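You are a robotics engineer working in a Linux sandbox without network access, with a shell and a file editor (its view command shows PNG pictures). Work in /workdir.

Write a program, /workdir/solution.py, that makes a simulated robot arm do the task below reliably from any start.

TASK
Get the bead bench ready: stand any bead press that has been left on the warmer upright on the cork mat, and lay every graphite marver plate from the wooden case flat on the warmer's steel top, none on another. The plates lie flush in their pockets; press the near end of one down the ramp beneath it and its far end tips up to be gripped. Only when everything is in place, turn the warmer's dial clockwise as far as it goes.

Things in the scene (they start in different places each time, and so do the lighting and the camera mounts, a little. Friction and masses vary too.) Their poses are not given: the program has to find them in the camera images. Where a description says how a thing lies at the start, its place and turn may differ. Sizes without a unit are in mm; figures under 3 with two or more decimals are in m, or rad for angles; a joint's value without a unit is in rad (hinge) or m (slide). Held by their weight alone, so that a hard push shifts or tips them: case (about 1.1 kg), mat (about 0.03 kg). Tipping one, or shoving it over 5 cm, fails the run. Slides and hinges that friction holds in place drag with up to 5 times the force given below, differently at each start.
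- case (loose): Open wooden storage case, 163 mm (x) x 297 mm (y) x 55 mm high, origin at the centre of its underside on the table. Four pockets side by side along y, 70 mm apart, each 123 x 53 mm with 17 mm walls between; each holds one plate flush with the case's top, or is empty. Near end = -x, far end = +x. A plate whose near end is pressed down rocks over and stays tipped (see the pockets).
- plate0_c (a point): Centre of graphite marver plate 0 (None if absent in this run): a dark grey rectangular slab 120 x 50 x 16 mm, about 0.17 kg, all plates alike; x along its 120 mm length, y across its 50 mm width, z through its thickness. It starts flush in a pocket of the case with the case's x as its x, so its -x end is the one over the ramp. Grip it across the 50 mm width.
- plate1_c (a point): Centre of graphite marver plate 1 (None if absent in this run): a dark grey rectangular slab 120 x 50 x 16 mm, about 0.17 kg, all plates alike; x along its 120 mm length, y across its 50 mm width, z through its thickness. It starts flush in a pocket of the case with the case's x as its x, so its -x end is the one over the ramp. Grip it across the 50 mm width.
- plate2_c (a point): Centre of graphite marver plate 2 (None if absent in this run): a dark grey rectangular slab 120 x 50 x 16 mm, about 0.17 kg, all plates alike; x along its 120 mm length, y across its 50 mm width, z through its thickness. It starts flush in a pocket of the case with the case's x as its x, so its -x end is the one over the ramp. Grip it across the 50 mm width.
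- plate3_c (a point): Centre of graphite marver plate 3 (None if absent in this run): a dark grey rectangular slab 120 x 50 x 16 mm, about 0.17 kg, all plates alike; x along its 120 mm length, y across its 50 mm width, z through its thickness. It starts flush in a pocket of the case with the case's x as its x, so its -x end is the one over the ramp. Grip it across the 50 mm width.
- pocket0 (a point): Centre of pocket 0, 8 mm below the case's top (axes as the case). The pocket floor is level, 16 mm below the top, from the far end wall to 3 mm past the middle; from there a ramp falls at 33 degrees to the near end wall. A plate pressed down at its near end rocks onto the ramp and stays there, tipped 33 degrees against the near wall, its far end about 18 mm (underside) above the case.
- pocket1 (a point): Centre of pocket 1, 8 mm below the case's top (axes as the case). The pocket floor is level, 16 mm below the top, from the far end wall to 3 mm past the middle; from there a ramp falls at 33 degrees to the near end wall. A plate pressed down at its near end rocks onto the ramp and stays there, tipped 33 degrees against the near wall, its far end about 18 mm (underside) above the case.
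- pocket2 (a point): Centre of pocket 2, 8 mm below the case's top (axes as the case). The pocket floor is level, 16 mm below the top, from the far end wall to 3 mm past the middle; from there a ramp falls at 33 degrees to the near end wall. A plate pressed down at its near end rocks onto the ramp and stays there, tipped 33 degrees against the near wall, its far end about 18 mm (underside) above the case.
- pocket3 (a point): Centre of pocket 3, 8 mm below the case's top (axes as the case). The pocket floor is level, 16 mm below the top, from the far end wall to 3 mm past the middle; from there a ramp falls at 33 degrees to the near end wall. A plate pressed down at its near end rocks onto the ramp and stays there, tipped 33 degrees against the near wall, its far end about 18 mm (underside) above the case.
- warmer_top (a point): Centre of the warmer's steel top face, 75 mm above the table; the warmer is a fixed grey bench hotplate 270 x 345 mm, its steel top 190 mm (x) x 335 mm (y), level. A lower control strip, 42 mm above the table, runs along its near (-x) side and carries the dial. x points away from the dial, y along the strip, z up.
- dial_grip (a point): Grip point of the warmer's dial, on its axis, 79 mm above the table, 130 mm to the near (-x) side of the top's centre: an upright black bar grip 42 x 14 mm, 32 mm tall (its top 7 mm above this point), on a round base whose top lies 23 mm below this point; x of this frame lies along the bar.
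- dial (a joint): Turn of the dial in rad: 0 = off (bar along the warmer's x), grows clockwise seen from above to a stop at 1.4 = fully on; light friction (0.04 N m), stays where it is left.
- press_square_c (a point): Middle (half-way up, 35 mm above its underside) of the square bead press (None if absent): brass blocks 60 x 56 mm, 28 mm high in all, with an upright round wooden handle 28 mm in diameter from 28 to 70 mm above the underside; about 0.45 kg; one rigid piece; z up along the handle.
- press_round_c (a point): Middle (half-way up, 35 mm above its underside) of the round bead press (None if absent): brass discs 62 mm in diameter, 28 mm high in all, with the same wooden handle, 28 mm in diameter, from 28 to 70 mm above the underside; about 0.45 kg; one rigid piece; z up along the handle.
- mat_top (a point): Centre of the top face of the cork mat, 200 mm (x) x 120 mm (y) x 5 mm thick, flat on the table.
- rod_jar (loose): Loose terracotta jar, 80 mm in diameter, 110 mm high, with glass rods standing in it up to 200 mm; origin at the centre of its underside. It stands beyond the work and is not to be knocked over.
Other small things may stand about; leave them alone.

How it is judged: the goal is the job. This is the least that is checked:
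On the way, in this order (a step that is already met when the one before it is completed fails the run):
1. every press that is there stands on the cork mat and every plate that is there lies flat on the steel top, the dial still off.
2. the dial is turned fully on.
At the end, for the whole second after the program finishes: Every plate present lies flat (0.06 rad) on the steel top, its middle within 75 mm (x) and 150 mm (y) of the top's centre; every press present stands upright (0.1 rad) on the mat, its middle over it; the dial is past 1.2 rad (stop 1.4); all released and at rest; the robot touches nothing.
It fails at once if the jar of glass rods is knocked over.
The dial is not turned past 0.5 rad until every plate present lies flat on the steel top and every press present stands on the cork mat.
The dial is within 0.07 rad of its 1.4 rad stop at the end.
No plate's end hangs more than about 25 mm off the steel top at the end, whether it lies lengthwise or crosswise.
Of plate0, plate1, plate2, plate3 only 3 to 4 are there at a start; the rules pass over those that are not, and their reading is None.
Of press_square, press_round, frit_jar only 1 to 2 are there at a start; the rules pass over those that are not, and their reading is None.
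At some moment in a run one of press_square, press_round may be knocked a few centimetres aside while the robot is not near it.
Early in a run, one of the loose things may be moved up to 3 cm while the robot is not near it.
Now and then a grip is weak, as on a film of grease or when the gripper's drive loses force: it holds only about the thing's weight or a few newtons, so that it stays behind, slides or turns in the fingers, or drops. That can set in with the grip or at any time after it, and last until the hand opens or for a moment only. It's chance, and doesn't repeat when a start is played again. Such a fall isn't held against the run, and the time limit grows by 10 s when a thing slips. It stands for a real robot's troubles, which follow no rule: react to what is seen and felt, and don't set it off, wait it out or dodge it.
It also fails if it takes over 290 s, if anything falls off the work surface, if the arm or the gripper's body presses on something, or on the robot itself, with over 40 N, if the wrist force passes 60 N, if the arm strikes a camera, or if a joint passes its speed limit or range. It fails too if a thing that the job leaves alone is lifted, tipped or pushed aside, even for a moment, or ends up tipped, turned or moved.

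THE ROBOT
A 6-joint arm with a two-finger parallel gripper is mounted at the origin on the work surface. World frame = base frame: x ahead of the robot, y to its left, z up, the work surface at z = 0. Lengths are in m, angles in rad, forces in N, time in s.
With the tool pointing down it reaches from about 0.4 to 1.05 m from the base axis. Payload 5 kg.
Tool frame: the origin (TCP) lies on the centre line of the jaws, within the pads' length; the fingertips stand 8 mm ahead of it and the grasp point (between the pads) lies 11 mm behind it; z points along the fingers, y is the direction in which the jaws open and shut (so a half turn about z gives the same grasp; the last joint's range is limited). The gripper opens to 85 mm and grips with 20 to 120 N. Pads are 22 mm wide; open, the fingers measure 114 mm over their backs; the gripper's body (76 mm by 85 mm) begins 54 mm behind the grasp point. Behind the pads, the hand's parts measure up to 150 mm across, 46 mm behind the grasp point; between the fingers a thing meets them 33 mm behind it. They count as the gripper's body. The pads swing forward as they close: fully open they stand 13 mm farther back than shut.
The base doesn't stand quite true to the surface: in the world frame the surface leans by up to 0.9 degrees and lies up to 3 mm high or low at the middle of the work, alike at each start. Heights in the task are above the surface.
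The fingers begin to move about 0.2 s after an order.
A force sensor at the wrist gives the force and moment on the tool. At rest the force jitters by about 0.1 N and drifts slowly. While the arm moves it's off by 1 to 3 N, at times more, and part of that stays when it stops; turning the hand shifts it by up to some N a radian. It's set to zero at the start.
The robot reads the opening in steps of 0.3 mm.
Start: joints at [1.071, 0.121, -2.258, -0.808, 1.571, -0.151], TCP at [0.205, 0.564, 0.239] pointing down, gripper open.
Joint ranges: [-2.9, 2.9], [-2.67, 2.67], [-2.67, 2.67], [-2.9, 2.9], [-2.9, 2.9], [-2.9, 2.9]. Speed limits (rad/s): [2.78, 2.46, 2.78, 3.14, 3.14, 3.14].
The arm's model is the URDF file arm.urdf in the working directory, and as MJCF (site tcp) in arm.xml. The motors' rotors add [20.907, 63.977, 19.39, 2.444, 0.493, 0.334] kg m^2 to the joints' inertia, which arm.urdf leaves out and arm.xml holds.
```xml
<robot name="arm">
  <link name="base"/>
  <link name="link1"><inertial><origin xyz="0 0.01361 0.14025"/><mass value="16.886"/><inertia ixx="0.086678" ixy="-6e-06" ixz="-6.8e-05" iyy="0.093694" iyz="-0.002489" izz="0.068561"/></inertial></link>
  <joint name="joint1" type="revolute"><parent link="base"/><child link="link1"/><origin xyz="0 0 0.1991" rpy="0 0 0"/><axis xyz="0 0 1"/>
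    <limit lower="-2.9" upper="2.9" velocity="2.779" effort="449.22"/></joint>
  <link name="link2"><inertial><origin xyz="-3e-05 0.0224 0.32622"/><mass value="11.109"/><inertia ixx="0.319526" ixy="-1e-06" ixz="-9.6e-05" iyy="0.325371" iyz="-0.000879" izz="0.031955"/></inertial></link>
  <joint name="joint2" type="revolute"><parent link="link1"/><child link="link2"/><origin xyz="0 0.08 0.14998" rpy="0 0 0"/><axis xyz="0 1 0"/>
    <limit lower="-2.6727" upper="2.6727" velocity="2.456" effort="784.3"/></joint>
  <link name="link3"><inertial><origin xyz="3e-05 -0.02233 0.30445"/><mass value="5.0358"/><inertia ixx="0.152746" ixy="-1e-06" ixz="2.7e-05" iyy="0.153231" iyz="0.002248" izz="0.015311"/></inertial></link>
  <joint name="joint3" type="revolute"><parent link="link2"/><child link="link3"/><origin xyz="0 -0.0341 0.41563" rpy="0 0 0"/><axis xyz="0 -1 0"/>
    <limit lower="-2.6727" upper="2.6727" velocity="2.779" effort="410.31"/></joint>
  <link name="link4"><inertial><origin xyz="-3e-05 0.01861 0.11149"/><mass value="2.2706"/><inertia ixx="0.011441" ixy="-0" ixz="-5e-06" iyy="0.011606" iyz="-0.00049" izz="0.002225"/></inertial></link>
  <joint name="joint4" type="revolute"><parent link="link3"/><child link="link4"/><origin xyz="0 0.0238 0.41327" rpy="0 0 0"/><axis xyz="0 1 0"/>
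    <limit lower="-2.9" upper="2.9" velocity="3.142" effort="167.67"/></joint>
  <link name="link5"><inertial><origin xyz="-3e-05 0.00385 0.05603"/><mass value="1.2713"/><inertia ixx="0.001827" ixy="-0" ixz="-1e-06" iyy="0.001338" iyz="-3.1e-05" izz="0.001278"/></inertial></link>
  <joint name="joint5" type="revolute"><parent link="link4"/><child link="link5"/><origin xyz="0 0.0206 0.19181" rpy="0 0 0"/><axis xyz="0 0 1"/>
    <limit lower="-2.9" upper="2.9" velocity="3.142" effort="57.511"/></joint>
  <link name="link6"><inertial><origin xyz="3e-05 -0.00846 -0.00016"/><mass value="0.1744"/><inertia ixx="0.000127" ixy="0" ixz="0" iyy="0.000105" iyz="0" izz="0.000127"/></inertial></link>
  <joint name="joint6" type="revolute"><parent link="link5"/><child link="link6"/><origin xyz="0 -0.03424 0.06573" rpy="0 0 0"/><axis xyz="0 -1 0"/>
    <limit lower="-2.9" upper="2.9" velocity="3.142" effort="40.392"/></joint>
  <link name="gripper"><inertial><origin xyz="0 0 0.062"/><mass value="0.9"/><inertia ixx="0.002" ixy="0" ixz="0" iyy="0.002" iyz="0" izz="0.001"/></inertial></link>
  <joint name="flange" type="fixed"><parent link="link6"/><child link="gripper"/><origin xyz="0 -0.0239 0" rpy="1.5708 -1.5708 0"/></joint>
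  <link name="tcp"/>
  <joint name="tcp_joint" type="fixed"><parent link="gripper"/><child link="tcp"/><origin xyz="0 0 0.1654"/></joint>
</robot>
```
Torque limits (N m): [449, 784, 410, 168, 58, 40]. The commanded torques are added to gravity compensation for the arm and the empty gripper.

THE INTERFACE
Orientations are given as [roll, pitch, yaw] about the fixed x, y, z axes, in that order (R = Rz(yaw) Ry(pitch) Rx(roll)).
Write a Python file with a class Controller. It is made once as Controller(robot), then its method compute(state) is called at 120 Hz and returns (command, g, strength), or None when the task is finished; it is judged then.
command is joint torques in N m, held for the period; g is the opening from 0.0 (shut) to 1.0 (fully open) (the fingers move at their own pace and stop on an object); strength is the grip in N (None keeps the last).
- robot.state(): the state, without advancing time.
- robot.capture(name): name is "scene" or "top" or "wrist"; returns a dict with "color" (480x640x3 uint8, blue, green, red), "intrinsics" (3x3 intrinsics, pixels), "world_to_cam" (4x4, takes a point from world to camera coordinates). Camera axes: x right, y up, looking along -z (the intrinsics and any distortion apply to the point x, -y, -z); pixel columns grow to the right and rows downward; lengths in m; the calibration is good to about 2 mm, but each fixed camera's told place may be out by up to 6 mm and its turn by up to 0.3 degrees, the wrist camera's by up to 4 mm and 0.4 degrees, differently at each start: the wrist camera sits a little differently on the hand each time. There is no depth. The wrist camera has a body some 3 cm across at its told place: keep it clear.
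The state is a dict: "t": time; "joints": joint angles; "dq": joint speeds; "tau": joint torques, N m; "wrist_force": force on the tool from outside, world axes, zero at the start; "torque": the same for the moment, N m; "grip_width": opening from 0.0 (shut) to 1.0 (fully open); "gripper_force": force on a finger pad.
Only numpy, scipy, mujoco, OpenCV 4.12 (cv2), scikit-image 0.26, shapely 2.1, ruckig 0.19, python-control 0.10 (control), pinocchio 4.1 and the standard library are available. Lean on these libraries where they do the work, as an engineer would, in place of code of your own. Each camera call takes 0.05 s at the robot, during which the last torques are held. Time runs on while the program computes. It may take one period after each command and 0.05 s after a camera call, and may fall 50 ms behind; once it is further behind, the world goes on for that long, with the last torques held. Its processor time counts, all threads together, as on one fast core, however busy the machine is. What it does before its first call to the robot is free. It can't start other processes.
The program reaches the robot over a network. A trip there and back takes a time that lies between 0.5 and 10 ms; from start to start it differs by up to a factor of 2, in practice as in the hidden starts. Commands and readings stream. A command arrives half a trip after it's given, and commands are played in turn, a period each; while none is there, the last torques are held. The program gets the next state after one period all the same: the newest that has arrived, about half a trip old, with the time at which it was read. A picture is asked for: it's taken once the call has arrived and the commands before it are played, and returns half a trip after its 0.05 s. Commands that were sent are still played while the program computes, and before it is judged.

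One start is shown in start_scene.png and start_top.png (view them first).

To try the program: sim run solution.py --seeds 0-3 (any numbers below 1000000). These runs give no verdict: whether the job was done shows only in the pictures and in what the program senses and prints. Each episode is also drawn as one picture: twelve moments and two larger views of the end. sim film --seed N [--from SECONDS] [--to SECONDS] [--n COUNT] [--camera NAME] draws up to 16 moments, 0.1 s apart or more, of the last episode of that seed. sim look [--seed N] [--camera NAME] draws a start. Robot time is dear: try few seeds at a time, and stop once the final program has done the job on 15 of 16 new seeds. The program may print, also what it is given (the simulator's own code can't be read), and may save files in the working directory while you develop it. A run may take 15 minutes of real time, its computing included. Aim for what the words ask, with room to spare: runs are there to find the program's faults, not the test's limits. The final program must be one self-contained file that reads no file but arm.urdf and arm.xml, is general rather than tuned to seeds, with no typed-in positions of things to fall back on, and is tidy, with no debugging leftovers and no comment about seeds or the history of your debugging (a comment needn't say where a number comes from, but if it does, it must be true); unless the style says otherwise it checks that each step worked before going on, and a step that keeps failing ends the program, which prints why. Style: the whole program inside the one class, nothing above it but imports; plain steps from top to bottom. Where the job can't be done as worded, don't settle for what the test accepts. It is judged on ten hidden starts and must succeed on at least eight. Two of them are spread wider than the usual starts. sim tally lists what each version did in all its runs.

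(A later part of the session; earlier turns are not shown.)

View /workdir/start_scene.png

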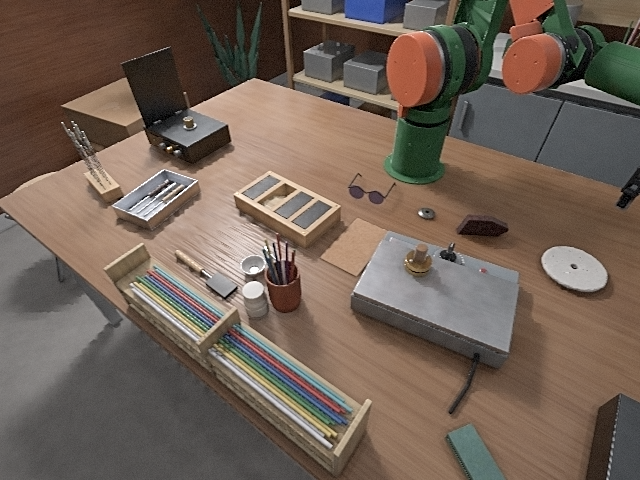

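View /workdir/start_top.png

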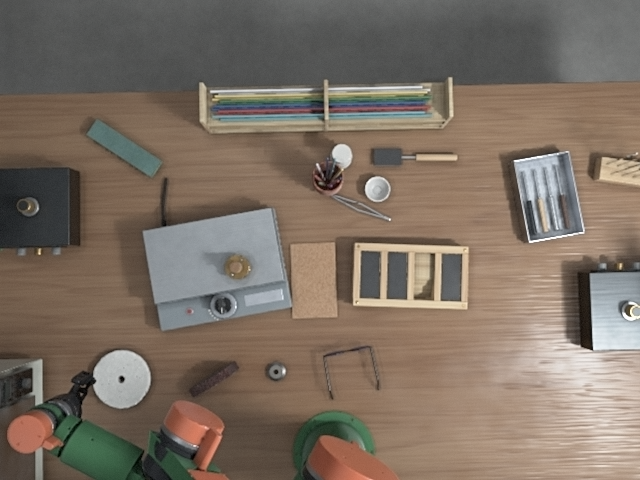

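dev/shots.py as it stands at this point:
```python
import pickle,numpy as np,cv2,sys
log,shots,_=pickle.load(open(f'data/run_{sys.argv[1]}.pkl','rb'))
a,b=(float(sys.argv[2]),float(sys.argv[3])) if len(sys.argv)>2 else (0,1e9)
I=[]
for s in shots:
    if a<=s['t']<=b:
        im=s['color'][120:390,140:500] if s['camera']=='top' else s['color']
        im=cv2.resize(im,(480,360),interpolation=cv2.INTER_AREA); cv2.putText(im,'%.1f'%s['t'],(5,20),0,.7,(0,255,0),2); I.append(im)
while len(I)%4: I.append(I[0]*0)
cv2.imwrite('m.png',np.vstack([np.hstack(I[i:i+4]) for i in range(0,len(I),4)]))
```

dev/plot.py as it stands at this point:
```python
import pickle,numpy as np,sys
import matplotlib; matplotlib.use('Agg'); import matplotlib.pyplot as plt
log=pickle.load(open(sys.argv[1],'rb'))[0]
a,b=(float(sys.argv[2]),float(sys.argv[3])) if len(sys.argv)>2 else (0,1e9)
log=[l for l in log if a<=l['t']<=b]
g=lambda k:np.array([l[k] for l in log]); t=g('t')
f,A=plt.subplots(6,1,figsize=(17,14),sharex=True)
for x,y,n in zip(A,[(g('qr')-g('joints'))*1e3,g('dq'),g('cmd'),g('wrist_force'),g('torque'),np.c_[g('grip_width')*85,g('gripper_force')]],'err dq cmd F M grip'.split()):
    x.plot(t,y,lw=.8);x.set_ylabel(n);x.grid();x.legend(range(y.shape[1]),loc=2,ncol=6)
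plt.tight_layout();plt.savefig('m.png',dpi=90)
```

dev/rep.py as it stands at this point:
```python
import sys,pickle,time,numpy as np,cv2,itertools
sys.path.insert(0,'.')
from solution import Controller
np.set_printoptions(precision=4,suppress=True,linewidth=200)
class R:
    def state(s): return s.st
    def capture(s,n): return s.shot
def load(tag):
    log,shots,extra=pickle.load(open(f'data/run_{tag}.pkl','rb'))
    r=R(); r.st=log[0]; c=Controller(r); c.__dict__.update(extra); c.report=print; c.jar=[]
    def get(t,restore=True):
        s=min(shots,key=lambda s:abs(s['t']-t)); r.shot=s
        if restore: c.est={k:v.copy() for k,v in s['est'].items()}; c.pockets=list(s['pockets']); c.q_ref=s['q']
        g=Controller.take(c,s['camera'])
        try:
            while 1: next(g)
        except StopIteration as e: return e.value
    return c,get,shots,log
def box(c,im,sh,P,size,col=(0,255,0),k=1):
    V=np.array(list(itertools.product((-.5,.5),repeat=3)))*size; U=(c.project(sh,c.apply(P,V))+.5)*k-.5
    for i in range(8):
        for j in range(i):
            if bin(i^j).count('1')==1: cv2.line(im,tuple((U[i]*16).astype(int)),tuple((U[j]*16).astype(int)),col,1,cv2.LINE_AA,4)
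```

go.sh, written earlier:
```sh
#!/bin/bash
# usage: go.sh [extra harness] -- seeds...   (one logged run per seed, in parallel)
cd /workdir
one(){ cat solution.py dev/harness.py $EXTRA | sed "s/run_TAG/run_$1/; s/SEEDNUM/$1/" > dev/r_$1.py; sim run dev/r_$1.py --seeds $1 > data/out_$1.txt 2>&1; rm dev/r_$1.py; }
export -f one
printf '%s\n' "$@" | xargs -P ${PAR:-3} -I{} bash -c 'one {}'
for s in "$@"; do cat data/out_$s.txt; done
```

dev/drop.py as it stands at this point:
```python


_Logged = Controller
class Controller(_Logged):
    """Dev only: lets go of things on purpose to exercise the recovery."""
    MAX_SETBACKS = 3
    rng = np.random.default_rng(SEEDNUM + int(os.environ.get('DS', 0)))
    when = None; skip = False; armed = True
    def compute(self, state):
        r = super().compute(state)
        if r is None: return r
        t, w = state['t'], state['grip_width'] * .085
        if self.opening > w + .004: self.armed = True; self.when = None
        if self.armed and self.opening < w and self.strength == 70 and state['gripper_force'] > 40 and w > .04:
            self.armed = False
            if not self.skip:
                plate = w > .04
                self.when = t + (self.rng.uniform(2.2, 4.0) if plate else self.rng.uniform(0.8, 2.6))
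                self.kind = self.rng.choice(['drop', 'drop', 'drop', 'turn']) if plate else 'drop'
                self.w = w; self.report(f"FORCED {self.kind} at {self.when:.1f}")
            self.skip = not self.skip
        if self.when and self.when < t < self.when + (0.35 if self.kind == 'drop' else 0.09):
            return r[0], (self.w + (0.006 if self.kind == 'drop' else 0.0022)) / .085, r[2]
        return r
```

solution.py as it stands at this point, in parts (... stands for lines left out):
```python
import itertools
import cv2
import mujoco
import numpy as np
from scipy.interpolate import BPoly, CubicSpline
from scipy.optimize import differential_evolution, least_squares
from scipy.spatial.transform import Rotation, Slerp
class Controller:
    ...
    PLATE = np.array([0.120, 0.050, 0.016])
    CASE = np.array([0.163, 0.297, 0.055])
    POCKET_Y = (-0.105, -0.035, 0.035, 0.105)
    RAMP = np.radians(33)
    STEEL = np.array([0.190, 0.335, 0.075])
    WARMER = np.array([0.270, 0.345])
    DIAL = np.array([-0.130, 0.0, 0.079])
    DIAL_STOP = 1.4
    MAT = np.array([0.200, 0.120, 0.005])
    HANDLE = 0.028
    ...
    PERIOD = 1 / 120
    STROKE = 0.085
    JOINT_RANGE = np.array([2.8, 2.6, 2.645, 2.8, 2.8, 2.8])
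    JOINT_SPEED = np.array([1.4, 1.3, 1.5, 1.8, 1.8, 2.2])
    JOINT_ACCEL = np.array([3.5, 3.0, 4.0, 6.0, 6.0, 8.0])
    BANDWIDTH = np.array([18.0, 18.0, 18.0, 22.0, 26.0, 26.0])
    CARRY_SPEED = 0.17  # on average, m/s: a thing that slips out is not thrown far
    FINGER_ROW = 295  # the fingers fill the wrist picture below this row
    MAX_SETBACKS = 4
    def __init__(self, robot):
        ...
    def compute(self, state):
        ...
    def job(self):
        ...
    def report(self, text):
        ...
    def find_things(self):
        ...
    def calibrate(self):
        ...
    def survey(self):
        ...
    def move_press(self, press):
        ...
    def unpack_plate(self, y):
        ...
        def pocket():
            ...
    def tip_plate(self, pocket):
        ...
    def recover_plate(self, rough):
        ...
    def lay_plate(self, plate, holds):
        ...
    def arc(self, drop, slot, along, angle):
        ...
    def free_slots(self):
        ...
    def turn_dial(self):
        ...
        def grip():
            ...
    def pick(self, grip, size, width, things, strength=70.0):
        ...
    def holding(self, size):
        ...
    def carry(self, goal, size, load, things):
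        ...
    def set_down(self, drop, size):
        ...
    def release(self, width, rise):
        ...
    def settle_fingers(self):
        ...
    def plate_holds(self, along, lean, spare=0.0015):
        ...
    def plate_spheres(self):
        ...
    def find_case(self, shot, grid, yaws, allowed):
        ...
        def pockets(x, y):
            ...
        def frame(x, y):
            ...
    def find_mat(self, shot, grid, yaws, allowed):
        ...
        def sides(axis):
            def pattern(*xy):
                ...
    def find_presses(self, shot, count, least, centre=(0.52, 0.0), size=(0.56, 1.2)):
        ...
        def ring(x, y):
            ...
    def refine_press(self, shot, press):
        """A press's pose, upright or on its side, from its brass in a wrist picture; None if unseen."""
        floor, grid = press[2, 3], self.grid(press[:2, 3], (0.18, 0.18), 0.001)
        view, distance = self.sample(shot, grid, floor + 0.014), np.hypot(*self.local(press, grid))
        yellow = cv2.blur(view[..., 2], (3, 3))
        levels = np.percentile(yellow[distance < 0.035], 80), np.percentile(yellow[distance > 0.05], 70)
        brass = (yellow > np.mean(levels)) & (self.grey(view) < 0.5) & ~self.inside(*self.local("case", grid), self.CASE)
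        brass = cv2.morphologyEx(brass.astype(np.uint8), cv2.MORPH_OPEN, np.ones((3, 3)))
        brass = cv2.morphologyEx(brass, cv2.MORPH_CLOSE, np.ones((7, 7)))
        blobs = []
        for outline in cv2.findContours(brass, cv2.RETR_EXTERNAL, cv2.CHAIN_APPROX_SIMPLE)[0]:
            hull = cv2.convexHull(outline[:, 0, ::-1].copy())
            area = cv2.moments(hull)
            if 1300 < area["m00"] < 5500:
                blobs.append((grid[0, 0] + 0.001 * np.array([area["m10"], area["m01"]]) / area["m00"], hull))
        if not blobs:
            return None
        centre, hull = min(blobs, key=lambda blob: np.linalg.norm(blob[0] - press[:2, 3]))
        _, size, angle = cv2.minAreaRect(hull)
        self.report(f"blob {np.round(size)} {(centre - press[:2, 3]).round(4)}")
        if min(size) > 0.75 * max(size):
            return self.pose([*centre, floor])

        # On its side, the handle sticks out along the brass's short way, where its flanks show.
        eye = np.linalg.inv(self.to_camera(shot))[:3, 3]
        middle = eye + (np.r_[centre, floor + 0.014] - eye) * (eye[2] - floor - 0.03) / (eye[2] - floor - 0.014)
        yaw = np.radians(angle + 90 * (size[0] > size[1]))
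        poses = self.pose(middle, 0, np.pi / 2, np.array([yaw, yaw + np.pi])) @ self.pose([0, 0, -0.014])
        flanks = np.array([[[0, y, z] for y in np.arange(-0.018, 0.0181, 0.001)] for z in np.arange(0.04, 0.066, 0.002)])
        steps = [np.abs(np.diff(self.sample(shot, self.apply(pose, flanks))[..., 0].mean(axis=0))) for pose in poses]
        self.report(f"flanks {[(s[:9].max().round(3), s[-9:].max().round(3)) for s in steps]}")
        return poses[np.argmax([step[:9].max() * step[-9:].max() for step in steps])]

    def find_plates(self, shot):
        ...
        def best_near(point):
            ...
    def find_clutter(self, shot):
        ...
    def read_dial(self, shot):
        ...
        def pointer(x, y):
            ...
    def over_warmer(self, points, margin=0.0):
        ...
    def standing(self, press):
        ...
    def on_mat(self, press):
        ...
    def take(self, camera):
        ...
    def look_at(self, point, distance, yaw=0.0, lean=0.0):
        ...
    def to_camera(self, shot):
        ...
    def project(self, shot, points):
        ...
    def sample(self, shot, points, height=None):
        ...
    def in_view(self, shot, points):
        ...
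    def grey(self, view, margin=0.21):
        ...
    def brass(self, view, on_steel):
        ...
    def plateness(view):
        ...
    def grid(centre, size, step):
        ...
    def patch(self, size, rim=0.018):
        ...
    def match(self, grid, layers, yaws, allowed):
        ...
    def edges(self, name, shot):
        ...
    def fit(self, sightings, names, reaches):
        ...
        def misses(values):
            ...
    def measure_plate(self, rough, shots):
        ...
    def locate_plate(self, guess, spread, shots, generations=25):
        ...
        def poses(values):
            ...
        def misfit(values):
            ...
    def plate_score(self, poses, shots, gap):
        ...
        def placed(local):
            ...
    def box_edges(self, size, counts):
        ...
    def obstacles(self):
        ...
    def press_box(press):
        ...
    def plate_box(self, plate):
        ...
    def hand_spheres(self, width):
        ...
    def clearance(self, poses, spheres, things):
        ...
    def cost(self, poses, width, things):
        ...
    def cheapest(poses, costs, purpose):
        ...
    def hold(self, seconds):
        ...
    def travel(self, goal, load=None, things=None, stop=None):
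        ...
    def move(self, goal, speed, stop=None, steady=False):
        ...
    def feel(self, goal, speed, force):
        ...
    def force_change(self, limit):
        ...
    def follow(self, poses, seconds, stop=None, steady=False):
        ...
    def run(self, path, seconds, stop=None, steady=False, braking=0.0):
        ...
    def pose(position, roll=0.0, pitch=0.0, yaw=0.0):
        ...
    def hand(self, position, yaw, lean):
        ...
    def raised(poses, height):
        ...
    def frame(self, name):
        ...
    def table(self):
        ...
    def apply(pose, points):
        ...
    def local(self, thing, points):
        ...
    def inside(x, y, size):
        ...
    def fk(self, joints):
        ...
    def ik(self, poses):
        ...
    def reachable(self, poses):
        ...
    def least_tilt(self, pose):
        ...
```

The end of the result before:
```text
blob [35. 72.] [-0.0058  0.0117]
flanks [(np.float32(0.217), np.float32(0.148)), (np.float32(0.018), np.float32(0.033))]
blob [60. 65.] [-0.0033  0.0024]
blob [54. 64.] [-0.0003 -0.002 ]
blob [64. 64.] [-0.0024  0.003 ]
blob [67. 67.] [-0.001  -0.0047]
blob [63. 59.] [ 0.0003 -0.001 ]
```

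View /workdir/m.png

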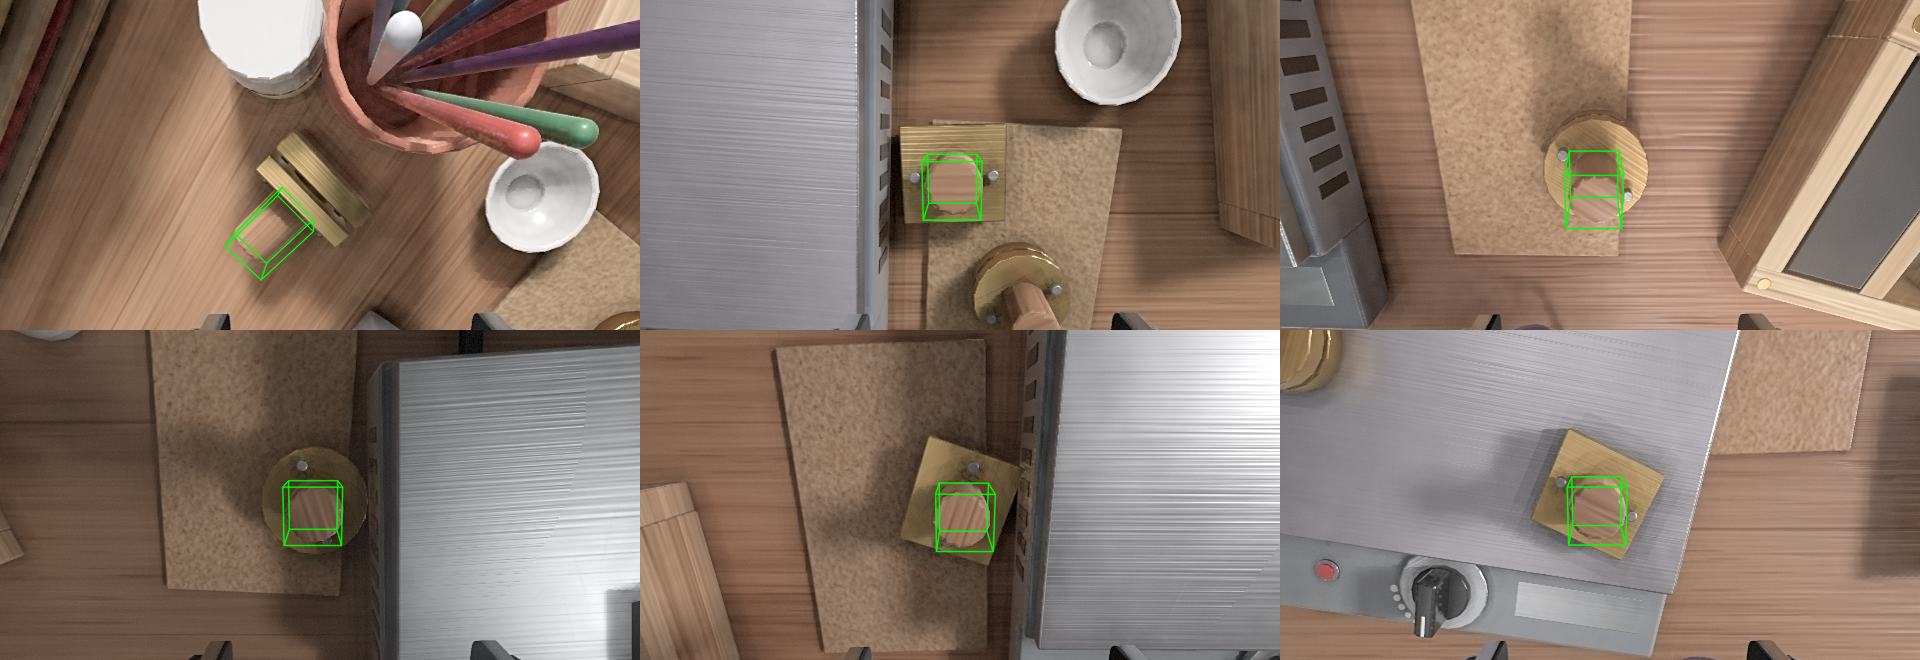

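```bash
cd /workdir; sed -i 's/if min(size) > 0.75 \* max(size)/if min(size) > 0.68 * max(size)/' solution.py
cat >> dev/drop.py <<'E'
    toppled = False
    def set_down(self, drop, size):
        if size < .04 and not self.toppled:
            self.toppled = True; self.report('FORCED topple')
            T = self.hand(drop[:3, 3] + [0.01, 0, 0.0], self.rng.uniform(-.5, .5), 1.25)
            yield from self.move(self.raised(T, .04), .05); yield from self.move(T, .03, self.force_change(5))
            self.opening = .06; yield from self.hold(1); self.opening = .017; yield from self.move(self.raised(T, .06), .1)
            return
        yield from super().set_down(drop, size)
E
sed -i "s/uniform(2.2, 4.0)/uniform(2.2, 4.8)/; s/else 0.09)/else 0.075)/; s/'drop', 'drop', 'drop', 'turn'/'drop', 'drop', 'turn'/" dev/drop.py
time EXTRA=dev/drop.py dev/go.sh 13 15 18 | grep -v -e flush -e pressed
```

```text
seed 13: ran (191.17 s, 5.16 s of it while the program computed)
  peaks (forces smoothed over 0.04 s; joint_speed as a share of its limit): {'wrist_N': 20.69, 'joint_speed': 0.7}
  printed:
    0.2 s: 3 plates and 1 presses
    12.0 s: calib [0.29, 0.35, 0.65, 0.52, 0.28] {'wrist': [2.8, 0.8, 2.5, -0.5, -1.0, -0.1], 'table': [3.3, -4.0, 5.2]}
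    14.2 s: survey pockets [-0.105, -0.035, 0.035] scores [0.92] presses [[88.0, 341.0]] laid 0 strays []
    16.2 s: blob [63. 64.] [-0.      0.0047]
    22.4 s: FORCED topple
    27.8 s: the press slipped out
    31.3 s: survey pockets [-0.105, -0.035, 0.035] scores [0.98] presses [[-47.0, -22.0]] laid 0 strays []
    34.6 s: blob [65. 61.] [-0.0017  0.0025]
    37.6 s: survey pockets [-0.105, -0.035, 0.035] scores [0.98] presses [[-47.0, -22.0]] laid 0 strays []
    46.6 s: hold [0.032 0.576 0.002] slot 3/8 cost -0.063
    49.7 s: FORCED drop at 54.1
    55.1 s: the plate slipped out
    57.5 s: survey pockets [-0.035, 0.035] scores [0.98, 0.66, 36] presses [[-47.0, -22.0]] laid 0 strays [[592.0, 237.0]]
    63.5 s: stray 0.89 [0.596 0.237 0.083] [ 0.    0.   -1.65]
    63.5 s: hold [ 0.    -0.     0.003] slot 4/8 cost -0.067
    76.3 s: set down 4.4
    79.8 s: survey pockets [-0.035, 0.035] scores [0.98, 0.58, 3] presses [[-29.0, -73.0]] laid 1 strays []
    83.3 s: blob [60. 66.] [0.0005 0.0044]
    90.1 s: set down 1.9
    94.0 s: survey pockets [-0.035, 0.035] scores [0.96, 0.58, 3] presses [[1.0, 2.0]] laid 1 strays []
    103.0 s: hold [0.032 0.576 0.002] slot 3/6 cost -0.063
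    106.2 s: FORCED turn at 109.1
    108.0 s: the plate slipped out
    112.5 s: survey pockets [-0.035, 0.035] scores [0.97, 0.58, 3] presses [[1.0, 2.0]] laid 1 strays []
    116.7 s: hold [0.032 0.576 0.002] slot 3/6 cost -0.063
    129.5 s: set down 1.8
    131.8 s: survey pockets [0.035] scores [0.97, 0.58, 3, 0.61, 2] presses [[1.0, 2.0]] laid 2 strays []
    140.9 s: hold [0.032 0.576 0.002] slot 3/4 cost -0.050
    144.1 s: FORCED turn at 146.5
    147.1 s: the plate slipped out
    151.2 s: survey pockets [] scores [0.96, 0.58, 3, 0.61, 2, 0.85, 0] presses [[1.0, 2.0]] laid 2 strays [[556.0, -210.0]]
    158.7 s: stray 0.93 [ 0.557 -0.203  0.063] [0.   0.   1.04]
    158.7 s: hold [ 0.    -0.     0.003] slot 3/4 cost -0.053
    172.0 s: set down 1.4
    174.6 s: survey pockets [] scores [0.97, 0.58, 3, 0.62, 2, 0.63, 2] presses [[1.0, 2.0]] laid 3 strays []
    176.7 s: pointer 0.92 -0.04 [-0.0008  0.0012]
    187.6 s: pointer 0.90 1.42 [-0.0024  0.    ]
    187.6 s: dial felt True at 1.403 seen 1.400
    189.5 s: survey pockets [] scores [0.97, 0.58, 3, 0.62, 2, 0.63, 2] presses [[1.0, 2.0]] laid 3 strays []
    The bench is ready after 190 s.
seed 13 drawn, picture: /workdir/pics/film_40_13.png
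1 run
seed 15: ran (210.67 s, 7.27 s of it while the program computed)
  peaks (forces smoothed over 0.04 s; joint_speed as a share of its limit): {'wrist_N': 18.77, 'joint_speed': 0.7}
  printed:
    0.2 s: 3 plates and 1 presses
    11.8 s: calib [0.31, 0.35, 0.4, 0.68, 0.3] {'wrist': [-0.9, 1.5, 3.2, -7.4, 8.4, 2.4], 'table': [3.8, -4.6, 7.4]}
    14.0 s: survey pockets [-0.035, 0.035, 0.105] scores [0.87] presses [[-50.0, 398.0]] laid 0 strays []
    15.8 s: blob [63. 59.] [0.001  0.0024]
    22.3 s: FORCED topple
    28.3 s: the press slipped out
    32.1 s: survey pockets [-0.035, 0.035, 0.105] scores [0.99] presses [[-21.0, -47.0]] laid 0 strays []
    35.5 s: the press is not where it was
    38.6 s: survey pockets [-0.035, 0.035, 0.105] scores [0.97] presses [[-105.0, -53.0]] laid 0 strays []
    42.0 s: blob [62. 67.] [0.0003 0.0061]
    49.5 s: set down 5.0
    53.3 s: survey pockets [-0.035, 0.035, 0.105] scores [0.99] presses [[2.0, -6.0]] laid 0 strays []
    62.8 s: hold [0.032 0.576 0.002] slot 7/8 cost -0.063
    66.1 s: FORCED drop at 70.4
    71.4 s: the plate slipped out
    73.8 s: survey pockets [0.035, 0.105] scores [0.99, 0.52, 37] presses [[2.0, -6.0]] laid 0 strays [[496.0, 201.0]]
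    79.8 s: stray 0.79 [0.496 0.202 0.083] [ 0.    0.   -1.35]
    79.8 s: hold [ 0.    -0.     0.003] slot 0/8 cost -0.066
    92.3 s: set down 0.1
    96.0 s: survey pockets [0.035, 0.105] scores [0.99, 0.55, 2] presses [[2.0, -6.0]] laid 1 strays []
    105.0 s: hold [0.032 0.576 0.002] slot 5/6 cost -0.062
    108.5 s: FORCED drop at 110.8
    111.7 s: the plate slipped out
    116.0 s: survey pockets [0.035, 0.105] scores [0.99, 0.55, 2] presses [[2.0, -6.0]] laid 1 strays []
    120.2 s: a plate lies askew in its pocket
    125.3 s: stray 0.87 [ 0.473 -0.252  0.063] [ 0.    0.   -0.45]
    125.3 s: hold [ 0.    -0.     0.003] slot 5/6 cost -0.065
    140.5 s: set down 1.7
    143.0 s: survey pockets [0.105] scores [0.99, 0.55, 2, 0.55, 2] presses [[2.0, -6.0]] laid 2 strays []
    151.9 s: hold [0.032 0.576 0.002] slot 1/4 cost -0.033
    155.3 s: FORCED turn at 159.0
    159.6 s: the plate slipped out
    162.1 s: survey pockets [] scores [0.99, 0.47, 3, 0.56, 2, 0.43, 25] presses [[2.0, -6.0]] laid 2 strays [[562.0, 285.0]]
    168.2 s: stray 0.50 [0.578 0.274 0.083] [ 0.    0.   -1.67]
    168.2 s: the fallen plate cannot be made out
    170.8 s: survey pockets [] scores [0.99, 0.47, 3, 0.56, 2, 0.43, 25] presses [[2.0, -6.0]] laid 2 strays [[562.0, 285.0]]
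    176.8 s: stray 0.74 [0.555 0.276 0.094] [-0.08 -0.17 -1.59]
    176.8 s: hold [0.    0.2   0.003] slot 2/4 cost -0.053
    190.4 s: set down 1.4
    194.2 s: survey pockets [] scores [0.99, 0.56, 2, 0.56, 2, 0.55, 2] presses [[2.0, -6.0]] laid 3 strays []
    196.2 s: pointer 0.81 0.04 [-0.0004  0.002 ]
    207.1 s: pointer 0.83 1.42 [-0.0016  0.0016]
    207.1 s: dial felt True at 1.401 seen 1.400
    209.1 s: survey pockets [] scores [0.99, 0.56, 2, 0.56, 2, 0.55, 2] presses [[2.0, -3.0]] laid 3 strays []
    The bench is ready after 209 s.
seed 15 drawn, picture: /workdir/pics/film_39_15.png
1 run
seed 18: ran (64.08 s, 4.31 s of it while the program computed)
  peaks (forces smoothed over 0.04 s; joint_speed as a share of its limit): {'wrist_N': 6.98, 'joint_speed': 0.7}
  printed:
    0.2 s: 4 plates and 0 presses
    9.6 s: calib [0.28, 0.39, 0.38, 0.61, 0.4] {'wrist': [0.5, -1.9, 3.6, -3.4, -1.9, -2.0], 'table': [1.8, -1.0, 4.2]}
    13.7 s: survey pockets [-0.105, -0.035, 0.035, 0.105] scores [] presses [] laid 0 strays []
    20.8 s: hold [0.032 0.576 0.002] slot 4/8 cost -0.062
    24.0 s: FORCED drop at 27.3
    28.2 s: the plate slipped out
    32.4 s: survey pockets [-0.035, 0.035, 0.105] scores [0.87, 22] presses [] laid 0 strays [[580.0, -39.0]]
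    39.2 s: stray 0.90 [ 0.582 -0.042  0.008] [ 0.    0.   -1.34]
    39.2 s: there is no room for the hand to move the plate
    42.5 s: survey pockets [-0.035, 0.035, 0.105] scores [0.87, 22] presses [] laid 0 strays [[580.0, -39.0]]
    49.4 s: stray 0.90 [ 0.582 -0.042  0.008] [ 0.    0.   -1.33]
    49.4 s: there is no room for the hand to move the plate
    52.5 s: survey pockets [-0.035, 0.035, 0.105] scores [0.87, 7] presses [] laid 0 strays [[580.0, -39.0]]
    59.2 s: stray 0.90 [ 0.582 -0.042  0.008] [ 0.    0.   -1.32]
    59.2 s: there is no room for the hand to move the plate
    62.5 s: survey pockets [-0.035, 0.035, 0.105] scores [0.87, 22] presses [] laid 0 strays [[580.0, -39.0]]
    Stopped at 63 s: the same step keeps failing
seed 18 drawn, picture: /workdir/pics/film_38_18.png
1 run

real	4m54.601s
user	0m3.303s
sys	0m0.377s
```

```bash
cd /workdir; for s in 13 15 18; do cp data/run_$s.pkl data/run_e$s.pkl; done; python dev/shots.py 18 30 40; cp m.png m2.png; python dev/plot.py data/run_13.pkl 105 109; cat > dev/v15.py <<'E'
import sys; sys.path.insert(0,'dev')
from rep import *
c,get,shots,log=load('e18'); c.first_shot=get(.2,False); get(39.2); c.find_clutter(c.first_shot)
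P=c.pose([.582,-.042,.008],yaw=-1.34); T=c.obstacles()
for end in (0,np.pi):
  for al in (0,.032,.045):
    for l in (-.3,0,.3):
        G=P@c.pose([0,0,0],yaw=end)@c.plate_holds(al,l,.003); S=c.hand_spheres(.068)
        r=[c.clearance(G,S,[t]) for t in T]; k=np.argsort(r)[:2]
        print(end,al,l,c.reachable(G),c.ik(G).round(2),[(i,round(r[i],3)) for i in k],c.cost(G,.068,T))
for i,t in enumerate(T): print(i,t[0][:3,3],np.array(t[1]),t[2])
E
python dev/v15.py
```

View /workdir/m2.png

View /workdir/m.png

```text
0 0 -0.3 True [-0.12  0.89 -2.3  -1.72  1.29  1.21] [(np.int64(14), np.float64(-0.032)), (np.int64(0), np.float64(0.008))] inf
0 0 0 True [-0.23  0.78 -2.29 -1.5   1.57  1.11] [(np.int64(14), np.float64(-0.036)), (np.int64(0), np.float64(0.007))] inf
0 0 0.3 True [-0.33  0.68 -2.25 -1.2   1.82  0.99] [(np.int64(14), np.float64(-0.017)), (np.int64(1), np.float64(0.005))] inf
0 0.032 -0.3 True [-0.17  0.9  -2.27 -1.72  1.29  1.15] [(np.int64(14), np.float64(-0.025)), (np.int64(0), np.float64(0.008))] inf
0 0.032 0 True [-0.28  0.78 -2.27 -1.48  1.57  1.06] [(np.int64(1), np.float64(-0.005)), (np.int64(14), np.float64(-0.005))] inf
0 0.032 0.3 True [-0.37  0.69 -2.22 -1.15  1.81  0.95] [(np.int64(1), np.float64(-0.021)), (np.int64(0), np.float64(0.008))] inf
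0 0.045 -0.3 True [-0.19  0.91 -2.26 -1.72  1.3   1.13] [(np.int64(14), np.float64(-0.013)), (np.int64(1), np.float64(0.001))] inf
0 0.045 0 True [-0.29  0.79 -2.26 -1.47  1.57  1.05] [(np.int64(1), np.float64(-0.017)), (np.int64(14), np.float64(0.007))] inf
0 0.045 0.3 True [-0.39  0.69 -2.2  -1.14  1.81  0.93] [(np.int64(1), np.float64(-0.022)), (np.int64(0), np.float64(0.008))] inf
3.141592653589793 0 -0.3 True [-0.33  0.68 -2.25 -1.2   1.82 -2.15] [(np.int64(14), np.float64(-0.017)), (np.int64(1), np.float64(0.005))] inf
3.141592653589793 0 0 True [-0.23  0.78 -2.29 -1.5   1.57 -2.03] [(np.int64(14), np.float64(-0.036)), (np.int64(0), np.float64(0.007))] inf
3.141592653589793 0 0.3 True [-0.12  0.89 -2.3  -1.72  1.29 -1.93] [(np.int64(14), np.float64(-0.032)), (np.int64(0), np.float64(0.008))] inf
3.141592653589793 0.032 -0.3 True [-0.28  0.69 -2.28 -1.24  1.83 -2.1 ] [(np.int64(14), np.float64(-0.034)), (np.int64(0), np.float64(0.008))] inf
3.141592653589793 0.032 0 True [-0.18  0.78 -2.32 -1.52  1.57 -1.98] [(np.int64(14), np.float64(-0.029)), (np.int64(0), np.float64(0.007))] inf
3.141592653589793 0.032 0.3 True [-0.06  0.88 -2.31 -1.71  1.28 -1.88] [(np.int64(14), np.float64(-0.021)), (np.int64(0), np.float64(0.008))] inf
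3.141592653589793 0.045 -0.3 True [-0.26  0.69 -2.29 -1.26  1.83 -2.08] [(np.int64(14), np.float64(-0.031)), (np.int64(0), np.float64(0.008))] inf
3.141592653589793 0.045 0 True [-0.15  0.78 -2.32 -1.53  1.57 -1.96] [(np.int64(14), np.float64(-0.026)), (np.int64(0), np.float64(0.007))] inf
3.141592653589793 0.045 0.3 True [-0.04  0.87 -2.32 -1.7   1.28 -1.85] [(np.int64(14), np.float64(-0.012)), (np.int64(0), np.float64(0.008))] inf
0 [ 0.   0.  -0.1] [2.  2.  0.1] 0
1 [ 0.5245 -0.2731  0.    ] [0.1    0.1725 0.075 ] 0
2 [ 0.3918 -0.2484  0.    ] [0.035  0.1725 0.042 ] 0
3 [ 0.3967 -0.2493  0.    ] [0.    0.    0.086] 0.022
4 [0.5535 0.3129 0.    ] [0.0815 0.1485 0.055 ] 0
5 [0.694 0.1   0.   ] [0.    0.    0.205] 0.055
6 [0.8861 0.1541 0.    ] [0.148  0.0119 0.0333] 0.0
7 [ 0.886 -0.14   0.   ] [0.138 0.01  0.028] 0.0
8 [0.788 0.188 0.   ] [0.022  0.024  0.0616] 0.0
9 [ 0.7804 -0.1988  0.    ] [0.0397 0.0231 0.0647] 0.0
10 [0.8154 0.5345 0.    ] [0.1069 0.0283 0.0793] 0.0
11 [ 0.742 -0.082  0.   ] [0.028  0.03   0.0784] 0.0
12 [0.706 0.082 0.   ] [0.014  0.008  0.0224] 0.0
13 [0.7432 0.001  0.    ] [0.0129 0.0816 0.0362] 0.0
14 [ 0.648 -0.012  0.   ] [0.034  0.032  0.0896] 0.0
15 [0.222 0.144 0.   ] [0.022  0.018  0.0504] 0.0
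16 [0.244 0.554 0.   ] [0.08  0.044 0.09 ] 0.0
```

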